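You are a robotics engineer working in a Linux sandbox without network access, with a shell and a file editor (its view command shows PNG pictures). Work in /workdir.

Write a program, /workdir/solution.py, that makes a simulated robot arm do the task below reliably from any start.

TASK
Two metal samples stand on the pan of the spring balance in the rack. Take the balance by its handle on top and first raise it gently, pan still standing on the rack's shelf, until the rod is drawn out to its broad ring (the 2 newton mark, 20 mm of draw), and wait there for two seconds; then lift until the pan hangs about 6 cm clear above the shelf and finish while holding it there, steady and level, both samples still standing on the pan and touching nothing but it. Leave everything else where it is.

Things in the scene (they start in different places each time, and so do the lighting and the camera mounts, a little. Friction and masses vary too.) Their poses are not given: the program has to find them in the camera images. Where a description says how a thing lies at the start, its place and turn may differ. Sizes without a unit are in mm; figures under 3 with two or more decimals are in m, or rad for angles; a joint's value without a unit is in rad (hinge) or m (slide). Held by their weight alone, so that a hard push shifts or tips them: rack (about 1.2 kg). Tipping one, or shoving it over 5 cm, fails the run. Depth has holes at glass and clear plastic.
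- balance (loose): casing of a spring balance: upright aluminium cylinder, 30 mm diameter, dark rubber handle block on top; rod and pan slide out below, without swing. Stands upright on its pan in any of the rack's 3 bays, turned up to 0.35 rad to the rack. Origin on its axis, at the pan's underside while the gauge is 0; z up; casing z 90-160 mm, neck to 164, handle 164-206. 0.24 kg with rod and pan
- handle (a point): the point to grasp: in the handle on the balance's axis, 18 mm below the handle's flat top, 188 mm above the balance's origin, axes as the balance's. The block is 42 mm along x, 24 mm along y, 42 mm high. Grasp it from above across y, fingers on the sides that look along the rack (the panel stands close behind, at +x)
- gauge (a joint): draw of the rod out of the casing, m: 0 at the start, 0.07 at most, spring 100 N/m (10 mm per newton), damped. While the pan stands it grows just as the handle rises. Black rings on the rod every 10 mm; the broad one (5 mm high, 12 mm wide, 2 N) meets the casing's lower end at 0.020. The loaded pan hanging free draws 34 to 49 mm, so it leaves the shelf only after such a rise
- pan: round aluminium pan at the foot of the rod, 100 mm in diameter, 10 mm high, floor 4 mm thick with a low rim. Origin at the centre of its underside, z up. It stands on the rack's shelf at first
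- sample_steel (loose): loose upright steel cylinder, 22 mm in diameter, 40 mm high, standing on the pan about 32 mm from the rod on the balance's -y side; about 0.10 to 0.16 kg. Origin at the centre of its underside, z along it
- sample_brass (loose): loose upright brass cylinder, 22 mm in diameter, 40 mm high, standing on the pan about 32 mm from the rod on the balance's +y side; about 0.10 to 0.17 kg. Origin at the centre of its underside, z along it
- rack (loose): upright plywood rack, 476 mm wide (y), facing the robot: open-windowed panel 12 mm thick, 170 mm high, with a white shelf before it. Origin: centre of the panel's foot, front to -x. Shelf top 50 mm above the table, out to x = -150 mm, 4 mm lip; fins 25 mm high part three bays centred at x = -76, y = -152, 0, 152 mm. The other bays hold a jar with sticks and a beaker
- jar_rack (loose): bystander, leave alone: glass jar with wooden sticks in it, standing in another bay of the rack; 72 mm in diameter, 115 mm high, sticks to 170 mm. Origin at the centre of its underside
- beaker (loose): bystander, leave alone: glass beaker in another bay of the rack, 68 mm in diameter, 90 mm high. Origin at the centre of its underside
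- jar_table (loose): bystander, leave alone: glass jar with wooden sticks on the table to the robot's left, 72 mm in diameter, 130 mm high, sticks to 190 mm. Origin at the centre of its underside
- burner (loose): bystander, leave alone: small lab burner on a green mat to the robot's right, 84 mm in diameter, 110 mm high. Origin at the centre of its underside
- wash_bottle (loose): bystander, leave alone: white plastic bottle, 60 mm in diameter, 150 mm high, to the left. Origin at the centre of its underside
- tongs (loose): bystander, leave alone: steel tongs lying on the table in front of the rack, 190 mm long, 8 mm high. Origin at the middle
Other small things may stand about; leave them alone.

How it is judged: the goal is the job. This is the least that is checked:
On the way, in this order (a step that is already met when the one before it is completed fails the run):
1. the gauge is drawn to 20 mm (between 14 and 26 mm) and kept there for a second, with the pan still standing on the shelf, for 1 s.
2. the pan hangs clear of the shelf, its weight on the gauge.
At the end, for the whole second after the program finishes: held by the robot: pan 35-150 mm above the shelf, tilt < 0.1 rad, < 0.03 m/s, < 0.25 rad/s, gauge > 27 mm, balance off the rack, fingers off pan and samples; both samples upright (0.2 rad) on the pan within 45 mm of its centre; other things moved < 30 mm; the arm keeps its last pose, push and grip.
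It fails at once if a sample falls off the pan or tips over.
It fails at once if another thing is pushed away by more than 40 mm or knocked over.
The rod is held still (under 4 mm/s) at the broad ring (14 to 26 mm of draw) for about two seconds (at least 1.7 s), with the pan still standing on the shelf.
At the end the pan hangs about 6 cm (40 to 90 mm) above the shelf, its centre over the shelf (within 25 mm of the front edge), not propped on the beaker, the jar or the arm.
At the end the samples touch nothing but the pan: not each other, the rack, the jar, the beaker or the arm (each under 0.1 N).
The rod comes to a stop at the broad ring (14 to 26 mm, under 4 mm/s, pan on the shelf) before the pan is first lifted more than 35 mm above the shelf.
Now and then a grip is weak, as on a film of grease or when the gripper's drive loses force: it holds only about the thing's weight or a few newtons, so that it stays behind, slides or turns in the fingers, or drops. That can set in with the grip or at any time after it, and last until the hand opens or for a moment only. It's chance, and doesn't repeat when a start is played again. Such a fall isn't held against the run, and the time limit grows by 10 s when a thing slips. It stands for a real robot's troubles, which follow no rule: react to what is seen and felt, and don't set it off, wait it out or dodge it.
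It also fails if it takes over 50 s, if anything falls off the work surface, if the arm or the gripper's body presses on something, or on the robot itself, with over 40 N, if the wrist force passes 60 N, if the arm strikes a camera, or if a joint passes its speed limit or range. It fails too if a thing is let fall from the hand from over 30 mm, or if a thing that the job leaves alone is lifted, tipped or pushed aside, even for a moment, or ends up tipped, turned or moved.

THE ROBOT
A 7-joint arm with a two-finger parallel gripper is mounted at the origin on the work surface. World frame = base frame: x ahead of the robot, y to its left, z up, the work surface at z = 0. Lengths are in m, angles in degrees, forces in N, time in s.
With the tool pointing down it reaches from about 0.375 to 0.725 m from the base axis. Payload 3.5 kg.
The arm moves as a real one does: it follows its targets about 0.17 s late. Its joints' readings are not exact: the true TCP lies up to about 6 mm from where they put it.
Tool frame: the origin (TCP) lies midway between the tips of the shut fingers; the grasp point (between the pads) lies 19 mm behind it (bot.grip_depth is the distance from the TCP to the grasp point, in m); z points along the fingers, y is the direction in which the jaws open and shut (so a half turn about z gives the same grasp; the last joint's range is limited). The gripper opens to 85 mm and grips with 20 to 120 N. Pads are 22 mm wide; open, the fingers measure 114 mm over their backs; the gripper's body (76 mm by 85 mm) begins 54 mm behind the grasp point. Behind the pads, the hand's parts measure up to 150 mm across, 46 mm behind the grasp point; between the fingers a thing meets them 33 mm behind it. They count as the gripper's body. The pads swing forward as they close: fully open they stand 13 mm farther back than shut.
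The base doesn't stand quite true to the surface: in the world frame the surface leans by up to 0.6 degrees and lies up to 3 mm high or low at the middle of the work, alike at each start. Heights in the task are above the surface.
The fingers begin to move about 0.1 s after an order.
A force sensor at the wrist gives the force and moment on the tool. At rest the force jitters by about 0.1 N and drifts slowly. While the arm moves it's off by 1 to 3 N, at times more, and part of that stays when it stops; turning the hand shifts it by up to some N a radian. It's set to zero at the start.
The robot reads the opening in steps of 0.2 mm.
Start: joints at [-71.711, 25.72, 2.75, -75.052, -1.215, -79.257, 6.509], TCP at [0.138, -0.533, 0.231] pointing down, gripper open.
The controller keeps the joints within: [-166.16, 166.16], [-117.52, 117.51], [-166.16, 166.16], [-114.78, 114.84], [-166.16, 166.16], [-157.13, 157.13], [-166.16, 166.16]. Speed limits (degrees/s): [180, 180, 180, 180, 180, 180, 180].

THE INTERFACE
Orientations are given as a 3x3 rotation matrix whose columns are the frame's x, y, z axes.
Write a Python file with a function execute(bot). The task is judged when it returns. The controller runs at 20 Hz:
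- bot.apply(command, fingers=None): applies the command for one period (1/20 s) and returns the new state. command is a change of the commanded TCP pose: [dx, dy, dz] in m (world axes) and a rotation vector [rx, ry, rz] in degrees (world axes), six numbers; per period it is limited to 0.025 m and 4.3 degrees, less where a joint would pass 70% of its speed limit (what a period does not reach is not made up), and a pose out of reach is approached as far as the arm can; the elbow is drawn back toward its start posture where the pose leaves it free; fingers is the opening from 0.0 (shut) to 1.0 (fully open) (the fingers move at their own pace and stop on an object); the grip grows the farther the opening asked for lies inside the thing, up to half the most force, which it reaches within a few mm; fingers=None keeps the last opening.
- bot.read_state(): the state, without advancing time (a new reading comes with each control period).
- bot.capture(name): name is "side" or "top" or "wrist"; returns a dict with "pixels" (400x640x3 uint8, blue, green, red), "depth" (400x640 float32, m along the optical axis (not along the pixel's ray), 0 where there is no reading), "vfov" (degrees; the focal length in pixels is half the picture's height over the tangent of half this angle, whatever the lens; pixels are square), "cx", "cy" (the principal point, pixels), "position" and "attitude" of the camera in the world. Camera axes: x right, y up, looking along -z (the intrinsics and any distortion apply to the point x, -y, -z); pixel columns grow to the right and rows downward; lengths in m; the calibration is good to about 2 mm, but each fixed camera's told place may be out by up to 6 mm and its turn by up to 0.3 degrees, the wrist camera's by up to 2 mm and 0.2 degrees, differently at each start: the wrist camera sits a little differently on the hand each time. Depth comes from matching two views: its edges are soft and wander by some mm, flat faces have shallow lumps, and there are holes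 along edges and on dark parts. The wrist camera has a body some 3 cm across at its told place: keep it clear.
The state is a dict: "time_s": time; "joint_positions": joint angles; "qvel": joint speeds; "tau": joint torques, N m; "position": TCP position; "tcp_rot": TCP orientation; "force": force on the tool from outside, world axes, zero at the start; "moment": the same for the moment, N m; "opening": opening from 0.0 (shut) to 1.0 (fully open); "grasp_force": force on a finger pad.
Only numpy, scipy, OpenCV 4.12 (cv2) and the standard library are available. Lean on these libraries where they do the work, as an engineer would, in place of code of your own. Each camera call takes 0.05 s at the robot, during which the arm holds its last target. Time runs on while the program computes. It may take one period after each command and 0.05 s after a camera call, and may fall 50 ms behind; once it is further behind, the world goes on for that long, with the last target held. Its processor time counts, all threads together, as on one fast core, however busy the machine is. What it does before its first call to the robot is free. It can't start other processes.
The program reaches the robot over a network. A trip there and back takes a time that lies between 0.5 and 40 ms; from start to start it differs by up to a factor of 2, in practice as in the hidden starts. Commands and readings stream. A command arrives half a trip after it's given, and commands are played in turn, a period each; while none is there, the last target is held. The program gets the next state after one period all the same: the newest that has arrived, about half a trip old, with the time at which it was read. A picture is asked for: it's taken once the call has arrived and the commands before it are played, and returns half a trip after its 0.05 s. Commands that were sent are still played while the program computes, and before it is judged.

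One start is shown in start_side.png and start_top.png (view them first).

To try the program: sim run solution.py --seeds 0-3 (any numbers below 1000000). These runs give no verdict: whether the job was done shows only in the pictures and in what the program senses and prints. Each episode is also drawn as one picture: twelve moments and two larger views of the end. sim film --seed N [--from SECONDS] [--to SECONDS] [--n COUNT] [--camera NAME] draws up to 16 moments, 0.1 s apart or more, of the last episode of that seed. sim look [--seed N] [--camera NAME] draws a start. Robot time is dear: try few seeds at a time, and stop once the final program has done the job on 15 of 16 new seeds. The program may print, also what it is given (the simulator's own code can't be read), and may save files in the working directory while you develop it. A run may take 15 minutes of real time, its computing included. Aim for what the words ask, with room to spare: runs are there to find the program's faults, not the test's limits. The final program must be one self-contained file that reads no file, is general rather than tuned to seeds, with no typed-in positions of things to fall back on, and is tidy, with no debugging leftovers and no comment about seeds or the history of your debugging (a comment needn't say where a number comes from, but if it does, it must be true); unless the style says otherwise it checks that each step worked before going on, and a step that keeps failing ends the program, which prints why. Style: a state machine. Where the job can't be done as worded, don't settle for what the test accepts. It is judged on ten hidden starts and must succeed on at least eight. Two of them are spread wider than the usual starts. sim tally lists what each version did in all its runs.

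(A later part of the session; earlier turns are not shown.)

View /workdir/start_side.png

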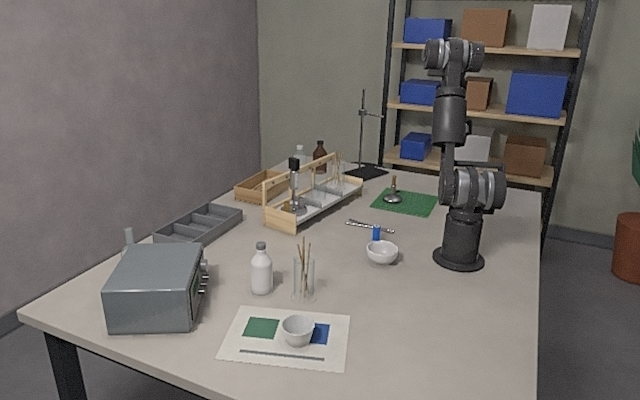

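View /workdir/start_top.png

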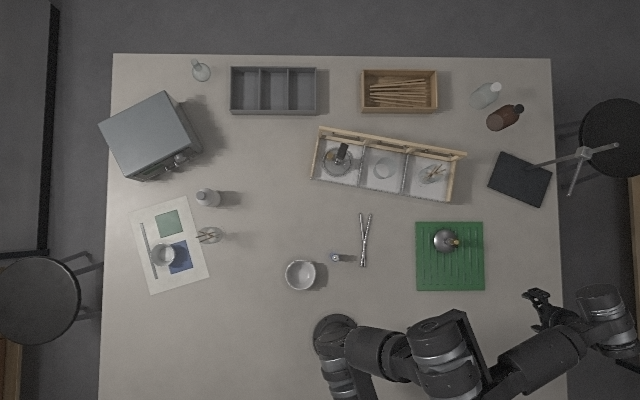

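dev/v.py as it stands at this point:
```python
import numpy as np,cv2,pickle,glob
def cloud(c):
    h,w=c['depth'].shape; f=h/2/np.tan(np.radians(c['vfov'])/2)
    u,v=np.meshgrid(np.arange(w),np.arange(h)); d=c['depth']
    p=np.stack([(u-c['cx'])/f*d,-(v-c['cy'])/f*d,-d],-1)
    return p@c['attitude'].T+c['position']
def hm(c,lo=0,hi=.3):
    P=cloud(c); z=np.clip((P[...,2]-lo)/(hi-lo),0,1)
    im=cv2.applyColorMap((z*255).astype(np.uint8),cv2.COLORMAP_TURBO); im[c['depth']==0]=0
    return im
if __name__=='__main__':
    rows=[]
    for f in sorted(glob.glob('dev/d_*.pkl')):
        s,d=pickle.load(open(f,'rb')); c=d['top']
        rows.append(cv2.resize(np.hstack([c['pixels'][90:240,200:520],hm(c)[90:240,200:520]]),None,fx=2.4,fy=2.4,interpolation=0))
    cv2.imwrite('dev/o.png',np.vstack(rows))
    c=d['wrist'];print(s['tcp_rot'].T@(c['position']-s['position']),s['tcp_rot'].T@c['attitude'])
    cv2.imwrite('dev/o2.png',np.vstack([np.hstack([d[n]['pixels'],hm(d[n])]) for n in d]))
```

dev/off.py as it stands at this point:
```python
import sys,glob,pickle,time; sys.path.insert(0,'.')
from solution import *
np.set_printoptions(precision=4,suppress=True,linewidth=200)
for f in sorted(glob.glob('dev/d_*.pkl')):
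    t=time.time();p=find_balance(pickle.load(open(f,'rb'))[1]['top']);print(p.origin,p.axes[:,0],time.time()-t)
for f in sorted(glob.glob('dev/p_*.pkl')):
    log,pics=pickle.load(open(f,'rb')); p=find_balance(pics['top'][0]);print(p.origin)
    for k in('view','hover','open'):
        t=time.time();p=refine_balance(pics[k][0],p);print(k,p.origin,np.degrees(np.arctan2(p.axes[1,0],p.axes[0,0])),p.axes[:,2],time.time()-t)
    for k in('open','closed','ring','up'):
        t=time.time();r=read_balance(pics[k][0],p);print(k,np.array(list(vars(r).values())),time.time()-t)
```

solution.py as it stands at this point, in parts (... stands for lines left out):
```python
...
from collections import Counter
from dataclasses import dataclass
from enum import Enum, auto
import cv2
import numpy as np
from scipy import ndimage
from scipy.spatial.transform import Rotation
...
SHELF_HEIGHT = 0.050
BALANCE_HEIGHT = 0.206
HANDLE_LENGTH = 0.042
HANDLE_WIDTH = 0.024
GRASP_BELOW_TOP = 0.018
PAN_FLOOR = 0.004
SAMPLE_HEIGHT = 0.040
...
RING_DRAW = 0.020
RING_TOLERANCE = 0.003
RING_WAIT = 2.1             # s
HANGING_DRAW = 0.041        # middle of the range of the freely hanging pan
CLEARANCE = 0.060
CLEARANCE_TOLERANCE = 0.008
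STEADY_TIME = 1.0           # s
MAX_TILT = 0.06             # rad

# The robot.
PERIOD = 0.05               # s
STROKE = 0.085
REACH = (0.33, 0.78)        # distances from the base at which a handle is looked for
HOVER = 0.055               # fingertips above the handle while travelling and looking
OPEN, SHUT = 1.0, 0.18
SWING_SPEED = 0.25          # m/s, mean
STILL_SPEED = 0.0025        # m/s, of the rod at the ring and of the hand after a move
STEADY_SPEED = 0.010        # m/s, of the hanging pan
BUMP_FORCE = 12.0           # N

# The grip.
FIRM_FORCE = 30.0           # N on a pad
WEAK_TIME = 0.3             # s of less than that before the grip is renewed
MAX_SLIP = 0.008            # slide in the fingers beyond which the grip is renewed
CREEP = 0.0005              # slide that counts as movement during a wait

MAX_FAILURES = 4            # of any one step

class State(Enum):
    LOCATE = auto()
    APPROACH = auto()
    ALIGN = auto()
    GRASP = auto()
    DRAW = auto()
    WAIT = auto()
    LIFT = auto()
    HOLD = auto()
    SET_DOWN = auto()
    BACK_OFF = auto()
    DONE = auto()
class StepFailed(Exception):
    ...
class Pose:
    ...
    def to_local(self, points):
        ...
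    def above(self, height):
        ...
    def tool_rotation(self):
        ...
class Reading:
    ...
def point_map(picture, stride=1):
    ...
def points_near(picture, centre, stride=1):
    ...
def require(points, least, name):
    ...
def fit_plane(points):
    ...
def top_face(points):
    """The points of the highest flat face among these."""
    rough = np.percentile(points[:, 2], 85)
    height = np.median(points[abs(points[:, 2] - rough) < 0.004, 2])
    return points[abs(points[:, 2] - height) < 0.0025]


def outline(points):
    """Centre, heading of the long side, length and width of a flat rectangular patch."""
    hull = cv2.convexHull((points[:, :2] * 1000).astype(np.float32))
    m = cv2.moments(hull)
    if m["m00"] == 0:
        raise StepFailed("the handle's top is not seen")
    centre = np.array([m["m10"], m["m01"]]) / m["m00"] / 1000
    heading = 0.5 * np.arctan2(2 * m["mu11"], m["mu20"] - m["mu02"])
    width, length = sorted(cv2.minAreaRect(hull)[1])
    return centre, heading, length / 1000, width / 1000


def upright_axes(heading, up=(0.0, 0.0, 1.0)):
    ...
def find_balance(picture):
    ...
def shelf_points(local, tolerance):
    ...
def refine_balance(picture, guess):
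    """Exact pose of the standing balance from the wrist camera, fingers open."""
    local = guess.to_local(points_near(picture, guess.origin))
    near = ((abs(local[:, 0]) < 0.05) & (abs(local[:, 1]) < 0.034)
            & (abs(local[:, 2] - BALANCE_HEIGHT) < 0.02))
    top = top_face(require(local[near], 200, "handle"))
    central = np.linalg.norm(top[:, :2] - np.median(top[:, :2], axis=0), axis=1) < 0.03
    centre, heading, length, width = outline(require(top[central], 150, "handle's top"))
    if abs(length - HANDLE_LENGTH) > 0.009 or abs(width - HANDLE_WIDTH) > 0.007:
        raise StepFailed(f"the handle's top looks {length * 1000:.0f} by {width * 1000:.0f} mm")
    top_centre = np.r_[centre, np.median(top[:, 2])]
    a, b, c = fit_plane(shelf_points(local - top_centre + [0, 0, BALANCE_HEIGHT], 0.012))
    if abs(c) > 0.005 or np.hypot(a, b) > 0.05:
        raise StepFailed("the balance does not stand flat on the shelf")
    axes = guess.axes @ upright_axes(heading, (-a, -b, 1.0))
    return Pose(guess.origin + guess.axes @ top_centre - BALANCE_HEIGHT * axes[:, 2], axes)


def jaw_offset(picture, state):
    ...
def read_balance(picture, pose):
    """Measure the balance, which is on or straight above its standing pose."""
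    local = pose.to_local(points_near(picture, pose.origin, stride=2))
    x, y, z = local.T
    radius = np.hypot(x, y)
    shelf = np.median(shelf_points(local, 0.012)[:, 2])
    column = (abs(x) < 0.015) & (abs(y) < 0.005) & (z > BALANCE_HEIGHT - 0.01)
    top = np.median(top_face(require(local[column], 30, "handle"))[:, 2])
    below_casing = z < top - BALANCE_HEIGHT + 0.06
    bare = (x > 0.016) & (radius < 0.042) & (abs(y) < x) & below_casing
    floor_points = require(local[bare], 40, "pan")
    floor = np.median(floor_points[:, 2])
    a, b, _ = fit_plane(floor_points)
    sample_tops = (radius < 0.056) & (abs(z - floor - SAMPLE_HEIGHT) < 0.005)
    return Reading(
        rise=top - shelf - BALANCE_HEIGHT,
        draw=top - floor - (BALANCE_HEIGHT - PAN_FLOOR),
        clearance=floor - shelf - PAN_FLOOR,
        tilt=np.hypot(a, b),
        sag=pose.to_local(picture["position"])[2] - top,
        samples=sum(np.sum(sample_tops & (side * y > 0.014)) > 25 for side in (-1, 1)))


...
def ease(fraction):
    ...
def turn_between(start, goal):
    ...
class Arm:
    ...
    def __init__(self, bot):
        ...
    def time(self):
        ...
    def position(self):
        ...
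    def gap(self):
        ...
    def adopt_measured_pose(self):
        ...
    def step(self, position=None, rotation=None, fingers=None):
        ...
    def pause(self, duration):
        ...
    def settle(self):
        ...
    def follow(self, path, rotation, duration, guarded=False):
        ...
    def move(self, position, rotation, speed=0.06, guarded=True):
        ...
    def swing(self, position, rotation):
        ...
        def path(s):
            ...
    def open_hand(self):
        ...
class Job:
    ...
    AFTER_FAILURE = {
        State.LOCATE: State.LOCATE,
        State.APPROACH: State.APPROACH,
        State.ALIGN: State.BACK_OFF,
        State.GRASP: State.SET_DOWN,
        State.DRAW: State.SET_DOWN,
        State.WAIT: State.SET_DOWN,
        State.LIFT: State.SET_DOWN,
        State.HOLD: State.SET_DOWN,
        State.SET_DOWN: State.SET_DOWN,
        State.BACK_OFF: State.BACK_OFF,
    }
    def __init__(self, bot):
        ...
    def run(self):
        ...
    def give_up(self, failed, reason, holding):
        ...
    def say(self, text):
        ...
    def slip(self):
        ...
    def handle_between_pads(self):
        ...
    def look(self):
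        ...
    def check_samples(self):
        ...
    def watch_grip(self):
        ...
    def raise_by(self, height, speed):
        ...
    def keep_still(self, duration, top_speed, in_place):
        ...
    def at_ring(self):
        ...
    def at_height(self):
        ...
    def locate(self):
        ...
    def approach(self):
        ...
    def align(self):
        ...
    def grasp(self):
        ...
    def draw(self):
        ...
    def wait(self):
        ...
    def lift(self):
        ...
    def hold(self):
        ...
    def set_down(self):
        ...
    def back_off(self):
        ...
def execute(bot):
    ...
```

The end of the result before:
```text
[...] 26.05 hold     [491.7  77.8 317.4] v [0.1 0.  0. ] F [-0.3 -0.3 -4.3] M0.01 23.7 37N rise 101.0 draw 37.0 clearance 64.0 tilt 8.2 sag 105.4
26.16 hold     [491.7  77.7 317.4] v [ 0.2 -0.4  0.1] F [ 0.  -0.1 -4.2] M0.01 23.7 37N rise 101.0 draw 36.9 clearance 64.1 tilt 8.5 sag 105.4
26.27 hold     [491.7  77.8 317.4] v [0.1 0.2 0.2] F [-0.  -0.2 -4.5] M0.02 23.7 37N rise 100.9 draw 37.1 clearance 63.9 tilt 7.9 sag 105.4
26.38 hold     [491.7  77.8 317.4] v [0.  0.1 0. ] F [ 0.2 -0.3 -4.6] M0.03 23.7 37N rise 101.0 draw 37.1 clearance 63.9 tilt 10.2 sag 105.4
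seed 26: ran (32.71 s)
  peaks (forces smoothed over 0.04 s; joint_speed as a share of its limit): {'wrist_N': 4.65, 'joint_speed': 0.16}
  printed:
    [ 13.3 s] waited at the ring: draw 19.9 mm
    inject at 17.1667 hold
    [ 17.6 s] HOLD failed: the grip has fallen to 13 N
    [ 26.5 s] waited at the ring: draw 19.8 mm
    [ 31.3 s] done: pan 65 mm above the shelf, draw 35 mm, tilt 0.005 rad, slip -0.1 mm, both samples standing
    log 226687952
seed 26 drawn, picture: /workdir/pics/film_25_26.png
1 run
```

```bash
cd /workdir; sed -i 's/^FIRM_FORCE = 30.0           # N on a pad/FIRM_FORCE = 42.0           # N on a pad; a sound grip gives nearly 60/' solution.py
(cat solution.py dev/tail.py; cat <<'E'
_fb=find_balance
def find_balance(p):
    q=_fb(p); return Pose(q.origin+[.02,.04,0],q.axes@upright_axes(.4))
E
) > inj_a.py; sim run inj_a.py --seeds 27; python3 -m pyflakes solution.py 2>/dev/null; awk 'length>100' solution.py
```

```text
seed 27: ran (31.56 s)
  peaks (forces smoothed over 0.04 s; joint_speed as a share of its limit): {'wrist_N': 5.29, 'joint_speed': 0.21}
  printed:
    [  6.1 s] ALIGN failed: the handle's top looks 27 by 9 mm
    [ 14.7 s] ALIGN failed: the hand does not line up with the handle
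    [ 25.4 s] waited at the ring: draw 19.9 mm
    [ 30.2 s] done: pan 60 mm above the shelf, draw 41 mm, tilt 0.009 rad, slip 0.1 mm, both samples standing
    log 226770483
seed 27 drawn, picture: /workdir/pics/film_26_27.png
1 run
```

```bash
cd /workdir; cat > dev/al.py <<'E'
import sys,pickle; sys.path.insert(0,'.')
from solution import *
np.set_printoptions(precision=1,suppress=True,linewidth=200)
log,pics=pickle.load(open('dev/l_226770483.pkl','rb'))
cp=np.zeros(3);cR=np.eye(3)
for i,s in enumerate(log):
    cp=cp+s['c'][:3]
    if 5.5<s['time_s']<20 and i%4==0: print('%.2f'%s['time_s'],s['name'],s['position']*1000,(s['position']-cp-log[0]['position'])*1000,Rotation.from_matrix(s['tcp_rot']*[1,-1,-1]).as_euler('xyz',degrees=True),s['force'])
E
python3 dev/al.py
```

```text
5.51 approach [646.9 103.8 310.6] [-2.9 -9.2  0.7] [-0.2 -0.2  5.7] [-0.6 -0.3 -0.8]
5.71 approach [648.8 113.3 310.4] [-1.5 -3.4  0.4] [-0.2 -0.2  6.5] [-0.5  0.7  0.1]
5.91 approach [649.4 115.5 310.4] [-1.  -1.6  0.4] [-0.3 -0.2  6.7] [-0.3  0.6  0. ]
6.11 approach [649.4 115.9 310.4] [-1.  -1.2  0.4] [-0.3 -0.2  6.7] [-0.2  0.4  0.1]
6.38 back_off [649.3 116.  310.3] [-1.  -1.1  0.6] [-0.3 -0.2  6.7] [-0.2  0.6  0.2]
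6.58 back_off [649. 116. 310.] [-1.3 -1.1  0.5] [-0.3 -0.1  6.7] [-0.5  0.9  0.1]
6.78 back_off [649.  116.  309.9] [-1.4 -1.1  0.4] [-0.3 -0.1  6.7] [-0.5  0.6 -0. ]
7.04 back_off [649.2 116.  309.8] [-0.3  0.8  0.4] [-0.3 -0.1  6.7] [-0.7  1.   0.5]
7.24 back_off [648.4 113.9 307.9] [ 3.1  7.7 -0.8] [-0.2 -0.1  6.8] [-0.8  1.1  0. ]
7.44 back_off [643.8 103.9 308.2] [ 5.  11.7  0.5] [-0.2 -0.2  6.8] [-1.6  0.8  0.3]
7.64 back_off [637.2  89.5 308. ] [4.1 9.5 1.1] [-0.3 -0.2  6.7] [ 0.8  0.6 -0.7]
7.84 back_off [631.5  78.2 307.3] [0.8 3.3 0.9] [-0.3 -0.1  6.7] [ 0.4  0.2 -0. ]
8.04 back_off [629.8  73.5 306.9] [-0.8 -1.1  0.4] [-0.3 -0.1  6.6] [-0.2  1.   0.4]
8.24 back_off [629.4  73.1 306.7] [-1.1 -1.5  0.3] [-0.3 -0.1  6.6] [-0.4  0.3  0.1]
8.52 align [628.8  73.4 306.7] [-1.7 -1.2  0.3] [-0.3 -0.1  6.6] [-0.2  0.1 -0.2]
8.72 align [629.5  73.8 308. ] [-0.7 -1.1  1.6] [-0.2 -0.3  4.3] [-0.6  0.3  0. ]
8.92 align [629.4  74.  307.9] [-0.5 -1.1  1.5] [-0.1 -0.1 -1.9] [ 0.   0.9 -1. ]
9.12 align [629.1  74.3 307.8] [-0.6 -1.   1.4] [ 0.1  0.1 -9.8] [-1.3  1.4 -0.1]
9.32 align [628.9  74.5 307.8] [-0.8 -0.9  1.4] [  0.1   0.2 -14.9] [-0.5  0.5 -0.1]
9.52 align [628.7  74.4 307.3] [-1.  -0.9  0.8] [  0.1   0.3 -16.2] [0.1 0.2 0.4]
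9.78 align [628.7  74.4 306.8] [-1.  -1.   0.6] [  0.1   0.4 -16.3] [-0.3  0.1  0.8]
9.98 align [628.6  74.3 306.8] [-1.  -1.   3.4] [  0.1   0.4 -16.3] [-0.1  0.3  0.5]
10.18 align [628.9  74.2 301.8] [-0.6 -1.   7. ] [  0.1   0.5 -16.3] [-0.4  0.6 -0.1]
10.38 align [628.7  74.3 291.5] [-0.7 -0.8 10.9] [  0.    0.5 -16.4] [0.3 0.4 1. ]
10.58 align [628.4  74.1 277.7] [-0.7 -0.8 15. ] [  0.    0.5 -16.5] [0.  0.7 0. ]
10.78 align [628.1  73.9 260.2] [-0.7 -0.8 15.8] [ -0.    0.5 -16.6] [-0.1  0.6  1. ]
10.98 align [627.9  73.7 243.2] [-0.8 -0.8 14.2] [  0.    0.4 -16.7] [ 0.1  0.7 -0.3]
11.18 align [627.7  73.5 230.1] [-0.8 -0.9 11.2] [  0.    0.3 -16.8] [-0.9  0.6  0.7]
11.38 align [627.5  73.4 219.8] [-1.  -0.9  5.1] [ -0.    0.4 -16.9] [-0.7  0.8  0. ]
11.58 align [627.5  73.4 215.6] [-1.  -1.   1.3] [ -0.    0.5 -16.9] [-0.3  0.1  0.2]
11.78 align [627.5  73.4 214.8] [-1.  -1.   0.5] [ -0.1   0.5 -16.9] [-0.3  0.4 -0. ]
12.05 align [627.4  73.4 214.6] [-0.8 -0.8  0.2] [ -0.1   0.5 -16.7] [0.3 0.7 0.1]
12.25 align [626.6  73.7 212.9] [-0.7  0.  -1.8] [ -0.1   0.7 -13.9] [-0.8  0.5  0.6]
12.45 align [625.9  73.3 212.5] [-1.2 -0.3 -2.2] [  0.    0.8 -10.1] [-0.   0.9  0.3]
12.65 align [626.   72.9 214.1] [-1.1 -0.7 -0.6] [ 0.1  0.6 -9.2] [ 0.   0.2 -0.3]
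12.92 align [626.   72.9 214.7] [-1.1 -0.7 -0. ] [ 0.1  0.6 -9. ] [-0.2  1.  -0.1]
13.12 align [625.9  71.8 214.8] [-1.5 -2.3 -0.1] [ 0.   0.6 -9.7] [-0.4  0.7  0.4]
13.32 align [625.9  72.5 216.4] [-1.9 -2.4  1.1] [  0.    0.4 -13.8] [0.2 1.2 0.2]
13.52 align [626.4  73.3 217.4] [-1.4 -1.7  2.1] [  0.1   0.3 -18.2] [0.2 0.6 0.4]
13.72 align [626.9  73.8 216.5] [-1.  -1.2  1.1] [  0.1   0.3 -19.2] [-0.2  0.8  0.1]
13.98 align [626.9  73.9 215.8] [-1.  -1.2  0.5] [  0.    0.4 -19.3] [-0.   0.4  0. ]
14.18 align [626.8  74.2 215.7] [-0.7 -0.7  0.8] [  0.1   0.4 -18.8] [ 0.1  0.6 -0.1]
14.38 align [627.2  74.7 215.4] [-0.  -0.1  0.8] [  0.    0.4 -16.1] [-0.2  0.4  0.5]
14.58 align [626.5  74.1 214.3] [-0.7 -0.7 -0.3] [ -0.    0.6 -14.8] [ 0.4  0.6 -0.1]
14.78 back_off [626.3  73.9 214. ] [-1.  -0.9 -0.7] [ -0.1   0.6 -14.7] [-0.1  0.9  0.2]
14.98 back_off [625.9  73.8 214.7] [-1.4 -1.1 -3. ] [ -0.1   0.6 -14.7] [-0.   0.9 -0.5]
15.18 back_off [625.4  73.8 218.4] [-1.9 -1.1 -7.8] [ -0.1   0.7 -14.7] [-0.3  0.7  0.1]
15.38 back_off [626.   73.8 228.5] [ -1.3  -1.  -11.8] [ -0.1   0.6 -14.7] [ 0.2 -0.4  0.4]
15.58 back_off [626.2  73.9 243.4] [ -1.1  -1.  -14.7] [ -0.    0.6 -14.7] [ 0.4  0.8 -1.1]
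15.78 back_off [626.3  73.9 261.2] [ -0.9  -1.  -15.1] [ -0.    0.6 -14.7] [ 0.1  0.2 -0.2]
15.98 back_off [626.3  73.9 279.5] [ -0.9  -1.  -12.1] [ -0.    0.5 -14.7] [-0.7  1.1  0.6]
16.18 back_off [626.2  73.9 295.3] [-1.1 -1.  -6.4] [  0.    0.4 -14.7] [-1.1 -0.4 -0.2]
16.38 back_off [626.2  73.9 303.1] [-1.1 -1.  -2.7] [ -0.    0.5 -14.7] [-0.1  0.7  0.4]
16.58 back_off [626.2  73.9 306.1] [-1.1 -1.  -0.2] [ -0.    0.5 -14.7] [-0.6  0.8 -0.3]
16.78 back_off [626.2  73.9 306.6] [-1.1 -1.   0.3] [ -0.    0.6 -14.7] [-0.4  0.6 -0. ]
17.05 back_off [626.4  73.8 306.7] [-2.6 -0.1  0.5] [ -0.    0.6 -14.7] [-0.5  0.5  0.3]
17.25 back_off [628.4  72.7 306.4] [-2.3 -0.3  0.4] [ -0.    0.6 -14.7] [-0.7  0.9  0.5]
17.45 back_off [629.5  72.  306.3] [-1.2 -1.   0.3] [ -0.    0.6 -14.7] [-0.1  0.4  0.4]
17.72 align [629.7  72.  306.4] [-1.  -1.   0.8] [ -0.    0.6 -14.7] [-0.   0.6 -0.2]
17.92 align [630.   72.1 306. ] [-0.6 -1.   4.6] [ -0.    0.5 -14.7] [-0.4  1.   0.8]
18.12 align [630.   72.3 298.6] [-0.4 -0.9  7.2] [ -0.1   0.7 -14.8] [0.  0.  0.2]
18.32 align [629.6  71.5 288.5] [-0.4 -1.9 12.3] [ -0.1   0.6 -15.1] [-0.2  0.1 -0.5]
18.52 align [629.1  72.  273.5] [-0.4 -1.8 15.5] [ -0.    0.5 -15.3] [0.3 1.  0.1]
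18.72 align [628.6  72.7 255.7] [-0.5 -1.4 15.4] [ -0.    0.5 -15.6] [-0.2  0.9  0.3]
18.92 align [628.1  73.1 239. ] [-0.7 -1.2 12.9] [ -0.    0.4 -15.9] [-0.   0.9  0.2]
19.12 align [627.8  73.4 227. ] [-0.8 -1.1  9.4] [  0.    0.3 -16.1] [0.4 0.6 0.9]
19.32 align [627.6  73.5 219.2] [-0.9 -1.   4.5] [  0.    0.3 -16.2] [0.2 0.9 0.4]
19.52 align [627.5  73.5 215.8] [-1.  -1.   1.2] [ -0.    0.4 -16.3] [-0.2  1.   0.2]
19.86 grasp [627.5  73.5 215.1] [-1.  -1.   0.4] [ -0.    0.4 -16.3] [-0.3  0.9  0.2]
```

```bash
cd /workdir; cat > dev/hd.py <<'E'
import sys,pickle,glob; sys.path.insert(0,'.'); sys.path.insert(0,'dev')
import solution as S, numpy as np, cv2
from v import hm
ims=[]
for f in sorted(glob.glob('dev/l_*.pkl')):
    log,pics=pickle.load(open(f,'rb')); p=S.find_balance(pics[0][1]); out=[]
    for i,c in pics[1:]:
        if log[i-1]['opening']<.97: continue
        try: q=S.refine_balance(c,p)
        except S.StepFailed as e: out.append(str(e)); continue
        p=q; out.append('%.0f:%.1f'%(log[i-1]['position'][2]*1000,np.degrees(np.arctan2(p.axes[1,0],p.axes[0,0]))))
        if '226770483' in f:
            L=p.to_local(S.point_map(c)); m=abs(L[...,2]-.206)<.0025
            im=(255*(c['pixels']/255.)**.5).astype(np.uint8); im2=hm(c,.2,.27); im2[m]=255
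            ims.append(np.vstack([im[150:,220:420],im2[150:,220:420]]))
    print(f,out)
cv2.imwrite('dev/o.png',cv2.resize(np.hstack(ims),None,fx=2,fy=2))
E
python3 dev/hd.py
```

View /workdir/dev/o.png

```text
dev/l_225878930.pkl ['309:-13.6', '309:-12.8', '215:-12.8']
dev/l_225879587.pkl ['309:-22.9', '216:-28.4', '216:-24.0', '216:-22.9']
dev/l_225880537.pkl ['306:-22.0', '215:-18.5', '215:-22.6', '216:-24.4']
dev/l_225883058.pkl ['314:-28.2', '217:-27.9']
dev/l_225998321.pkl ['312:-10.3', '217:-10.7', '217:-10.3']
dev/l_226001246.pkl ['309:6.5', '216:6.4', '216:6.6']
dev/l_226010445.pkl ['313:0.5', '218:0.4', '218:1.3']
dev/l_226014978.pkl ['305:21.4', '216:22.7', '216:22.9']
dev/l_226061587.pkl ['307:4.2', '214:4.4', '214:4.7']
dev/l_226076012.pkl ['311:-23.1', '217:-23.5', '217:-23.9']
dev/l_226077452.pkl ['314:-25.8', '217:-25.1', '217:-26.0']
dev/l_226077491.pkl ['313:-27.4', '213:-26.4', '213:-26.2']
dev/l_226157964.pkl ['314:20.5', '217:19.5', '217:19.6']
dev/l_226238891.pkl ['313:-24.9', '216:-23.1', '216:-25.7', '216:-26.2']
dev/l_226305781.pkl ['312:16.6', '216:16.7', '216:17.0', '216:-13.0', '217:-13.4']
dev/l_226375088.pkl ['307:-21.1', '216:-20.4', '216:-20.9']
dev/l_226483763.pkl ['309:-16.9', '216:-19.5', '216:-17.3']
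dev/l_226556548.pkl ['303:7.2', '215:8.5', '215:8.8']
dev/l_226687952.pkl ['303:-9.3', '215:-8.6', '215:-9.2']
dev/l_226770483.pkl ['310:-16.4', "the handle's top looks 42 by 38 mm", '307:-16.3', '307:-16.9']
```

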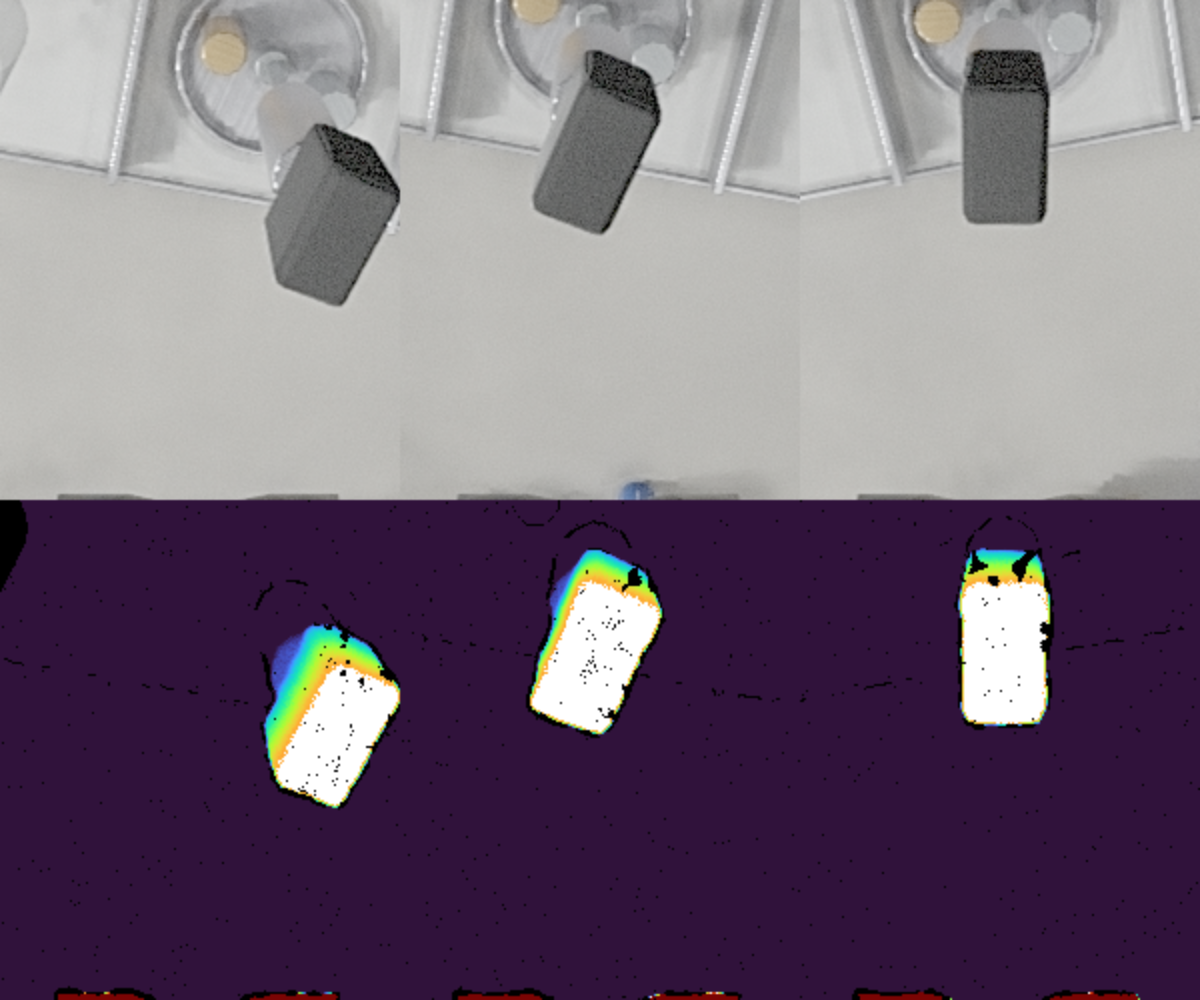

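```bash
cd /workdir; python3 - <<'E'
s=open('solution.py').read()
def rep(a,b):
    global s
    assert s.count(a)==1,a
    s=s.replace(a,b)
rep('''def outline(''','''def largest_patch(points):
    """The points of the largest patch that is connected in x and y, without stray ones."""
    cells = ((points[:, :2] - points[:, :2].min(axis=0)) / 0.0015).astype(int)
    counts = np.zeros(cells.max(axis=0) + 1, int)
    np.add.at(counts, tuple(cells.T), 1)
    labels = ndimage.label(counts >= 3)[0][tuple(cells.T)]
    sizes = np.bincount(labels, weights=labels > 0)
    return points[(labels == np.argmax(sizes)) & (labels > 0)]


def outline(''')
rep('''    top = top_face(require(local[near], 200, "handle"))
    central = np.linalg.norm(top[:, :2] - np.median(top[:, :2], axis=0), axis=1) < 0.03
    centre, heading, length, width = outline(require(top[central], 150, "handle's top"))
''','''    top = largest_patch(top_face(require(local[near], 200, "handle")))
    centre, heading, length, width = outline(require(top, 150, "handle's top"))
''')
open('solution.py','w').write(s)
E
python3 dev/hd.py
cat > dev/hd2.py <<'E'
import sys,pickle; sys.path.insert(0,'.'); sys.path.insert(0,'dev')
import solution as S, numpy as np, cv2
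from v import hm
ims=[]
for t in ('225879587','225880537','226483763'):
    log,pics=pickle.load(open(f'dev/l_{t}.pkl','rb')); p=S.find_balance(pics[0][1])
    for i,c in pics[1:4]:
        p=S.refine_balance(c,p)
        if log[i-1]['position'][2]>.25: continue
        L=p.to_local(S.point_map(c)); m=abs(L[...,2]-.206)<.0025
        im=(255*(c['pixels']/255.)**.5).astype(np.uint8); im2=hm(c,.2,.27); im2[m]=255
        ims.append(np.vstack([im[200:,240:400],im2[200:,240:400]]))
cv2.imwrite('dev/o.png',cv2.resize(np.hstack(ims),None,fx=2,fy=2))
E
python3 dev/hd2.py
```

View /workdir/dev/o.png

```text
dev/l_225878930.pkl ['309:-14.0', '309:-13.0', '215:-12.5']
dev/l_225879587.pkl ['309:-23.1', '216:-23.5', '216:-24.0', '216:-23.4']
dev/l_225880537.pkl ['306:-21.6', '215:-22.9', '215:-22.9', '216:-22.6']
dev/l_225883058.pkl ['314:-28.4', '217:-27.8']
dev/l_225998321.pkl ['312:-10.6', '217:-10.3', '217:-9.9']
dev/l_226001246.pkl ['309:6.9', '216:5.8', '216:6.9']
dev/l_226010445.pkl ['313:0.8', '218:0.8', '218:1.5']
dev/l_226014978.pkl ['305:21.2', '216:22.5', '216:23.3']
dev/l_226061587.pkl ['307:4.5', '214:4.6', '214:5.3']
dev/l_226076012.pkl ['311:-23.2', '217:-23.1', '217:-24.3']
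dev/l_226077452.pkl ['314:-26.2', '217:-25.1', '217:-26.2']
dev/l_226077491.pkl ['313:-26.7', '213:-26.2', '213:-26.0']
dev/l_226157964.pkl ['314:20.7', '217:20.0', '217:19.2']
dev/l_226238891.pkl ['313:-25.2', '216:-26.0', '216:-25.4', '216:-26.2']
dev/l_226305781.pkl ['312:15.1', '216:17.2', '216:16.8', '216:-13.1', '217:-13.4']
dev/l_226375088.pkl ['307:-21.8', '216:-20.8', '216:-20.8']
dev/l_226483763.pkl ['309:-16.2', '216:-17.6', '216:-17.2']
dev/l_226556548.pkl ['303:7.1', '215:8.6', '215:9.4']
dev/l_226687952.pkl ['303:-9.4', '215:-8.6', '215:-8.5']
dev/l_226770483.pkl ['310:-17.1', '310:-16.8', '307:-17.1', '307:-16.5']
```

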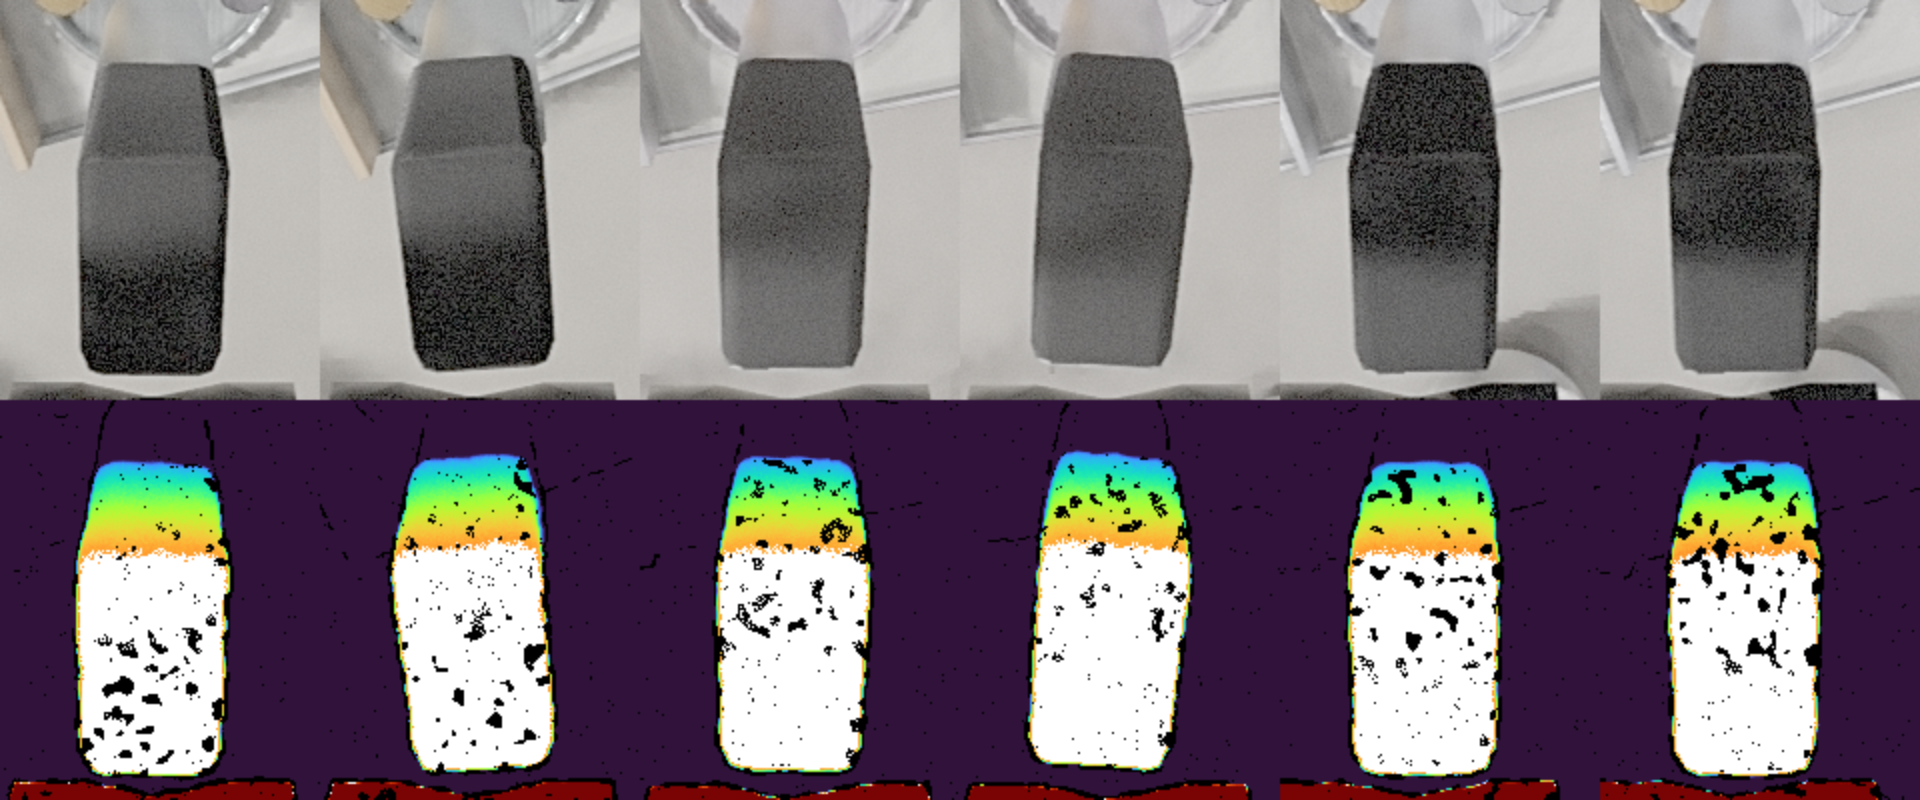

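```bash
cd /workdir; cat > dev/palm.py <<'E'
import sys,pickle,glob; sys.path.insert(0,'.')
import solution as S, numpy as np
for f in sorted(glob.glob('dev/l_*.pkl')):
    log,pics=pickle.load(open(f,'rb')); p=S.find_balance(pics[0][1]); out=[]
    for i,c in pics[1:]:
        if log[i-1]['name'] in('approach','align') and log[i-1]['opening']>.97:
            try: p=S.refine_balance(c,p)
            except S.StepFailed: pass
        L=p.to_local(S.points_near(c,p.origin,2)); x,y,z=L.T
        col=(abs(x)<.015)&(abs(y)<.005)&(z>.196); sag=p.to_local(c['position'])[2]-z[col]
        out.append(((sag<.098).sum(),(sag>=.098).sum(),np.median(sag[sag<.098]) if (sag<.098).any() else 0))
    o=np.array(out); print(f,'max palm',o[:,0].max(),'max share %.2f'%(o[:,0]/(o[:,0]+o[:,1]+1e-9)).max(),'min handle',o[:,1].min(),'palm sag %.3f'%o[:,2].max())
E
python3 dev/palm.py
```

```text
dev/l_225878930.pkl max palm 0 max share 0.00 min handle 225 palm sag 0.000
dev/l_225879587.pkl max palm 45.0 max share 0.16 min handle 238.0 palm sag 0.070
dev/l_225880537.pkl max palm 24.0 max share 0.09 min handle 257.0 palm sag 0.072
dev/l_225883058.pkl max palm 0 max share 0.00 min handle 225 palm sag 0.000
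dev/l_225998321.pkl max palm 0 max share 0.00 min handle 229 palm sag 0.000
dev/l_226001246.pkl max palm 0 max share 0.00 min handle 240 palm sag 0.000
dev/l_226010445.pkl max palm 0 max share 0.00 min handle 225 palm sag 0.000
dev/l_226014978.pkl max palm 0 max share 0.00 min handle 240 palm sag 0.000
dev/l_226061587.pkl max palm 0 max share 0.00 min handle 245 palm sag 0.000
dev/l_226076012.pkl max palm 0 max share 0.00 min handle 250 palm sag 0.000
dev/l_226077452.pkl max palm 0 max share 0.00 min handle 235 palm sag 0.000
dev/l_226077491.pkl max palm 0 max share 0.00 min handle 227 palm sag 0.000
dev/l_226157964.pkl max palm 0 max share 0.00 min handle 246 palm sag 0.000
dev/l_226238891.pkl max palm 0 max share 0.00 min handle 239 palm sag 0.000
dev/l_226305781.pkl max palm 0 max share 0.00 min handle 231 palm sag 0.000
dev/l_226375088.pkl max palm 0 max share 0.00 min handle 255 palm sag 0.000
dev/l_226483763.pkl max palm 63.0 max share 0.20 min handle 252.0 palm sag 0.071
dev/l_226556548.pkl max palm 0 max share 0.00 min handle 258 palm sag 0.000
dev/l_226687952.pkl max palm 0 max share 0.00 min handle 269 palm sag 0.000
dev/l_226770483.pkl max palm 1.0 max share 0.00 min handle 227.0 palm sag 0.072
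```

```bash
cd /workdir; python3 - <<'E'
s=open('solution.py').read()
def rep(a,b):
    global s
    assert s.count(a)==1,a
    s=s.replace(a,b)
rep('''    column = (abs(x) < 0.015) & (abs(y) < 0.005) & (z > BALANCE_HEIGHT - 0.01)
''','''    camera = pose.to_local(picture["position"])[2]
    column = ((abs(x) < 0.015) & (abs(y) < 0.005)
              & (z > BALANCE_HEIGHT - 0.01) & (z < camera - PALM_RANGE))
''')
rep('''sag=pose.to_local(picture["position"])[2] - top''','sag=camera - top')
rep('''OPEN, SHUT =''','''PALM_RANGE = 0.088          # down to this far below it, the wrist camera sees only the palm
OPEN, SHUT =''')
open('solution.py','w').write(s)
E
python3 dev/off.py | tail -4; sim run solution.py --seeds 100-107
```

```text
open [-0.0003 -0.0001 -0.0001  0.009   0.1056  2.    ] 0.0025398731231689453
closed [-0.0002 -0.0001 -0.0001  0.0033  0.1067  2.    ] 0.0024580955505371094
ring [0.0196 0.0193 0.0003 0.0083 0.1069 2.    ] 0.002367258071899414
up [0.099  0.043  0.056  0.0065 0.1092 2.    ] 0.0022385120391845703
seed 100: ran (19.99 s)
  peaks (forces smoothed over 0.04 s; joint_speed as a share of its limit): {'wrist_N': 5.38, 'joint_speed': 0.21}
  printed:
    [ 13.8 s] waited at the ring: draw 20.0 mm
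    [ 18.6 s] done: pan 59 mm above the shelf, draw 42 mm, tilt 0.011 rad, slip -0.1 mm, both samples standing
seed 101: ran (18.66 s)
  peaks (forces smoothed over 0.04 s; joint_speed as a share of its limit): {'wrist_N': 4.9, 'joint_speed': 0.16}
  printed:
    [ 12.5 s] waited at the ring: draw 20.0 mm
    [ 17.3 s] done: pan 63 mm above the shelf, draw 38 mm, tilt 0.006 rad, slip -0.0 mm, both samples standing
seed 102: ran (21.53 s)
  peaks (forces smoothed over 0.04 s; joint_speed as a share of its limit): {'wrist_N': 4.77, 'joint_speed': 0.19}
  printed:
    [ 15.4 s] waited at the ring: draw 20.5 mm
    [ 20.2 s] done: pan 64 mm above the shelf, draw 36 mm, tilt 0.005 rad, slip -0.0 mm, both samples standing
seed 103: ran (19.62 s)
  peaks (forces smoothed over 0.04 s; joint_speed as a share of its limit): {'wrist_N': 5.27, 'joint_speed': 0.18}
  printed:
    [ 13.4 s] waited at the ring: draw 19.8 mm
    [ 18.2 s] done: pan 58 mm above the shelf, draw 41 mm, tilt 0.002 rad, slip 2.3 mm, both samples standing
seed 104: ran (20.39 s)
  peaks (forces smoothed over 0.04 s; joint_speed as a share of its limit): {'wrist_N': 4.99, 'joint_speed': 0.19}
  printed:
    [ 14.2 s] waited at the ring: draw 20.0 mm
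    [ 19.0 s] done: pan 63 mm above the shelf, draw 38 mm, tilt 0.009 rad, slip -0.0 mm, both samples standing
seed 105: ran (18.78 s)
  peaks (forces smoothed over 0.04 s; joint_speed as a share of its limit): {'wrist_N': 5.01, 'joint_speed': 0.17}
  printed:
    [ 12.6 s] waited at the ring: draw 19.9 mm
    [ 17.4 s] done: pan 62 mm above the shelf, draw 39 mm, tilt 0.013 rad, slip 0.0 mm, both samples standing
seed 106: ran (19.63 s)
  peaks (forces smoothed over 0.04 s; joint_speed as a share of its limit): {'wrist_N': 5.32, 'joint_speed': 0.19}
  printed:
    [ 13.4 s] waited at the ring: draw 19.8 mm
    [ 18.2 s] done: pan 59 mm above the shelf, draw 42 mm, tilt 0.011 rad, slip 0.0 mm, both samples standing
seed 107: ran (19.32 s)
  peaks (forces smoothed over 0.04 s; joint_speed as a share of its limit): {'wrist_N': 5.08, 'joint_speed': 0.19}
  printed:
    [ 13.2 s] waited at the ring: draw 19.8 mm
    [ 18.0 s] done: pan 62 mm above the shelf, draw 40 mm, tilt 0.008 rad, slip 0.0 mm, both samples standing
seed 100 drawn, picture: /workdir/pics/film_34_100.png
seed 101 drawn, picture: /workdir/pics/film_34_101.png
seed 102 drawn, picture: /workdir/pics/film_34_102.png
seed 103 drawn, picture: /workdir/pics/film_34_103.png
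seed 104 drawn, picture: /workdir/pics/film_34_104.png
seed 105 drawn, picture: /workdir/pics/film_34_105.png
seed 106 drawn, picture: /workdir/pics/film_34_106.png
seed 107 drawn, picture: /workdir/pics/film_34_107.png
8 run
```

```bash
cd /workdir; sim run solution.py --seeds 108-115 | grep -v drawn; sim tally solution.py; python3 - <<'E'
import cv2,glob,numpy as np
ims=[]
for n in range(100,116):
    im=cv2.imread(glob.glob(f'pics/film_*_{n}.png')[0]); im=im[675:,:600][20:330,100:500]; ims.append(im)
cv2.imwrite('dev/o.png',np.vstack([np.hstack(ims[i:i+4]) for i in range(0,16,4)]))
E
sim film --seed 103 --from 9 --to 19 --n 8 --camera side
```

View /workdir/dev/o.png

```text
seed 108: ran (19.82 s)
  peaks (forces smoothed over 0.04 s; joint_speed as a share of its limit): {'wrist_N': 4.95, 'joint_speed': 0.2}
  printed:
    [ 13.7 s] waited at the ring: draw 19.9 mm
    [ 18.4 s] done: pan 62 mm above the shelf, draw 39 mm, tilt 0.009 rad, slip 0.1 mm, both samples standing
seed 109: ran (19.83 s)
  peaks (forces smoothed over 0.04 s; joint_speed as a share of its limit): {'wrist_N': 5.2, 'joint_speed': 0.19}
  printed:
    [ 13.7 s] waited at the ring: draw 20.0 mm
    [ 18.5 s] done: pan 60 mm above the shelf, draw 40 mm, tilt 0.020 rad, slip 0.4 mm, both samples standing
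seed 110: ran (22.18 s)
  peaks (forces smoothed over 0.04 s; joint_speed as a share of its limit): {'wrist_N': 5.68, 'joint_speed': 0.19}
  printed:
    [ 14.7 s] waited at the ring: draw 20.1 mm
    [ 20.8 s] done: pan 60 mm above the shelf, draw 45 mm, tilt 0.005 rad, slip 5.9 mm, both samples standing
seed 111: ran (26.85 s)
  peaks (forces smoothed over 0.04 s; joint_speed as a share of its limit): {'wrist_N': 5.25, 'joint_speed': 0.16}
  printed:
    [ 13.2 s] WAIT failed: the grip has fallen to 39 N
    [ 20.7 s] waited at the ring: draw 20.0 mm
    [ 25.5 s] done: pan 60 mm above the shelf, draw 40 mm, tilt 0.001 rad, slip 0.1 mm, both samples standing
seed 112: ran (18.35 s)
  peaks (forces smoothed over 0.04 s; joint_speed as a share of its limit): {'wrist_N': 5.07, 'joint_speed': 0.15}
  printed:
    [ 12.2 s] waited at the ring: draw 20.0 mm
    [ 17.0 s] done: pan 62 mm above the shelf, draw 39 mm, tilt 0.010 rad, slip 0.1 mm, both samples standing
seed 113: ran (18.97 s)
  peaks (forces smoothed over 0.04 s; joint_speed as a share of its limit): {'wrist_N': 4.85, 'joint_speed': 0.16}
  printed:
    [ 12.8 s] waited at the ring: draw 20.0 mm
    [ 17.6 s] done: pan 64 mm above the shelf, draw 37 mm, tilt 0.008 rad, slip 0.0 mm, both samples standing
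seed 114: ran (21.22 s)
  peaks (forces smoothed over 0.04 s; joint_speed as a share of its limit): {'wrist_N': 5.05, 'joint_speed': 0.19}
  printed:
    [ 15.0 s] waited at the ring: draw 19.9 mm
    [ 19.9 s] done: pan 62 mm above the shelf, draw 39 mm, tilt 0.006 rad, slip 0.1 mm, both samples standing
seed 115: ran (19.41 s)
  peaks (forces smoothed over 0.04 s; joint_speed as a share of its limit): {'wrist_N': 5.04, 'joint_speed': 0.18}
  printed:
    [ 13.2 s] waited at the ring: draw 19.8 mm
    [ 18.0 s] done: pan 63 mm above the shelf, draw 38 mm, tilt 0.006 rad, slip 0.0 mm, both samples standing
8 run
versions 1-1: 4 runs
version 2, probe.py: 2 runs, on seeds 0-1; peak wrist force 5 N, highest fall 0 mm, largest shift of a thing to be left alone 0 mm
version 3, logged.py: 4 runs, on seeds 2-5; peak wrist force 6 N, highest fall 0 mm, largest shift of a thing to be left alone 0 mm
version 4, logged.py: 8 runs, on seeds 6-13; peak wrist force 6 N, highest fall 0 mm, largest shift of a thing to be left alone 0 mm
version 5, inj_a.py: 1 runs, on seeds 20; peak wrist force 5 N, highest fall 0 mm, largest shift of a thing to be left alone 0 mm
version 6, inj_b.py: 1 runs, on seeds 21; peak wrist force 8 N, highest fall 16 mm, largest shift of a thing to be left alone 0 mm
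version 7, inj_c.py: 1 runs, on seeds 22; peak wrist force 5 N, highest fall 56 mm, largest shift of a thing to be left alone 0 mm
version 8, inj_d.py: 1 runs, on seeds 23; peak wrist force 5 N, highest fall 42 mm, largest shift of a thing to be left alone 0 mm
version 9, inj_a.py: 1 runs, on seeds 24; peak wrist force 5 N, highest fall 0 mm, largest shift of a thing to be left alone 0 mm
version 10, inj_b.py: 1 runs, on seeds 25; peak wrist force 5 N, highest fall 0 mm, largest shift of a thing to be left alone 0 mm
version 11, inj_a.py: 1 runs, on seeds 26; peak wrist force 5 N, highest fall 0 mm, largest shift of a thing to be left alone 0 mm
version 12, inj_a.py: 1 runs, on seeds 27; peak wrist force 5 N, highest fall 0 mm, largest shift of a thing to be left alone 0 mm
version 13, solution.py as it stands: 16 runs, on seeds 100-115; peak wrist force 6 N, highest fall 0 mm, largest shift of a thing to be left alone 0 mm
picture: /workdir/pics/part_1_103.png
```

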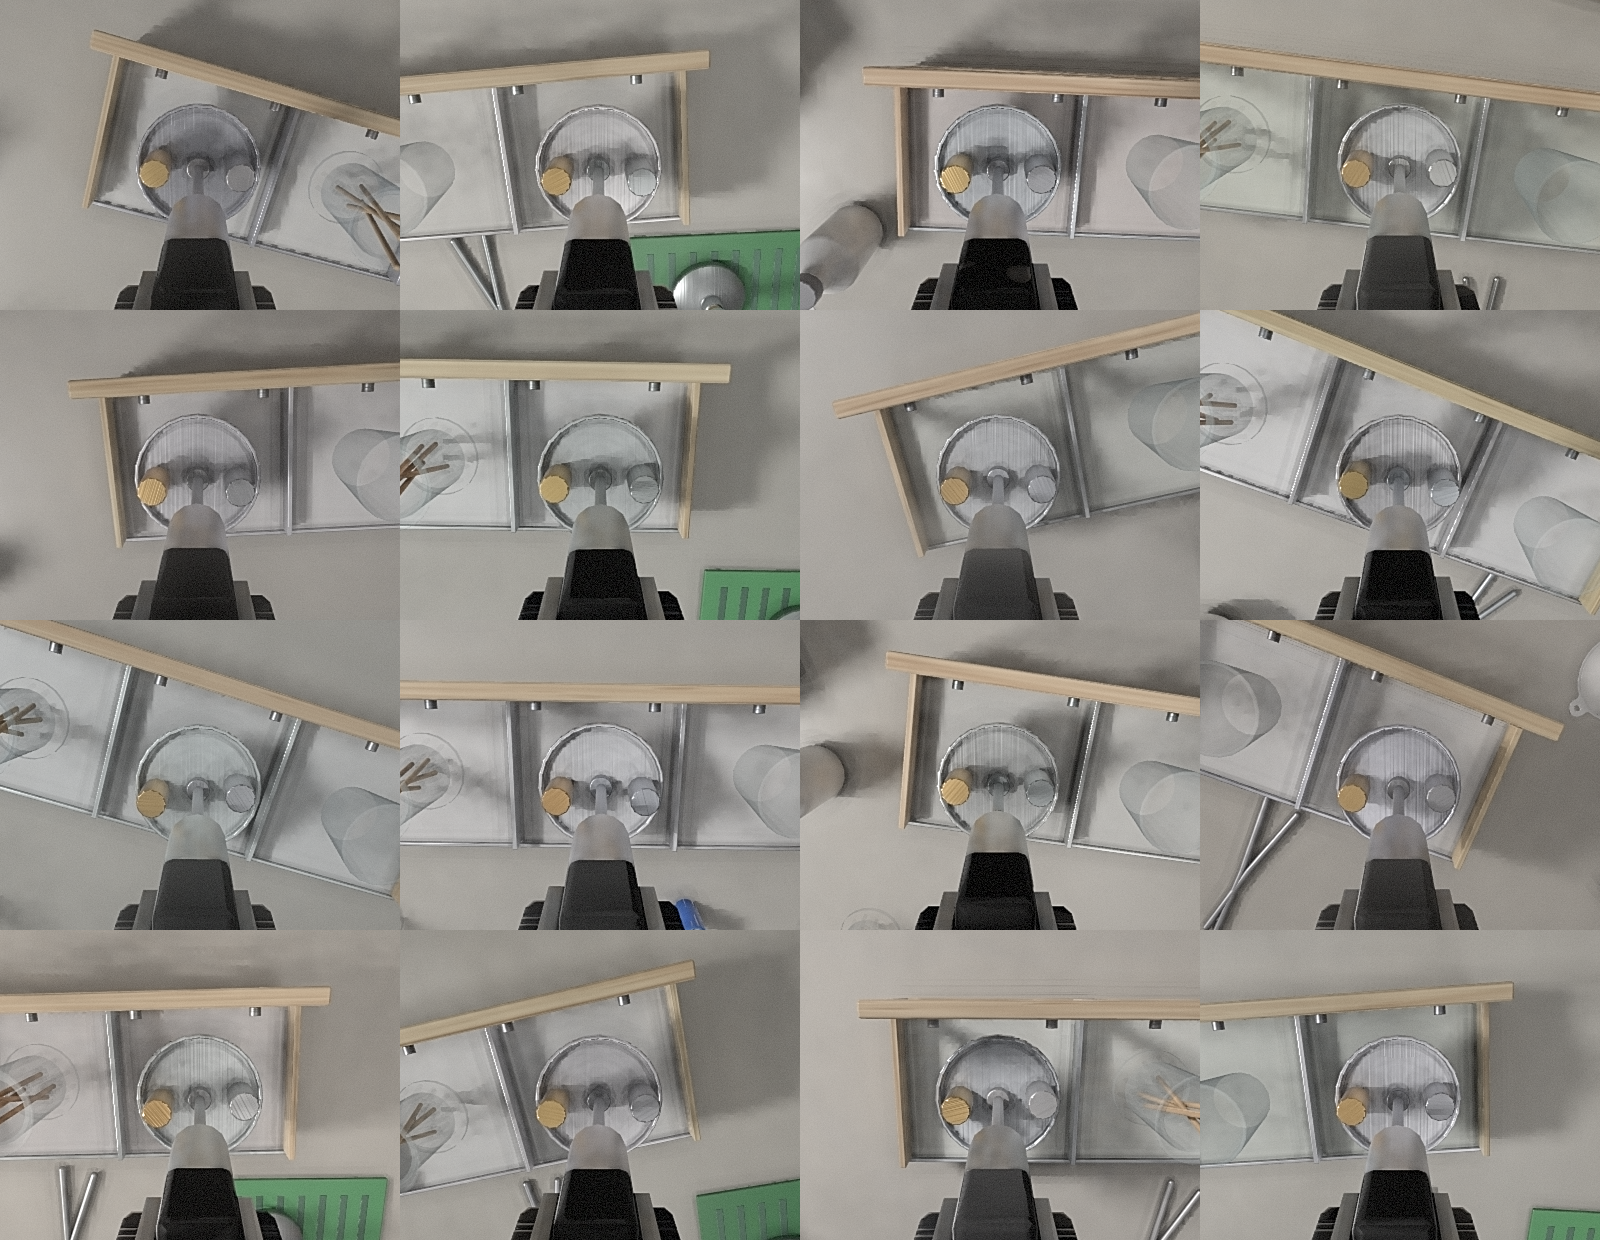

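```bash
cd /workdir; rm -rf dev probe.py logged.py inj_*.py __pycache__; ls; grep -nE "open\(|pickle|seed|TODO" solution.py; sim tally solution.py | tail -1
```

```text
pics
solution.py
start_side.png
start_top.png
version 13, solution.py as it stands: 16 runs, on seeds 100-115; peak wrist force 6 N, highest fall 0 mm, largest shift of a thing to be left alone 0 mm
```

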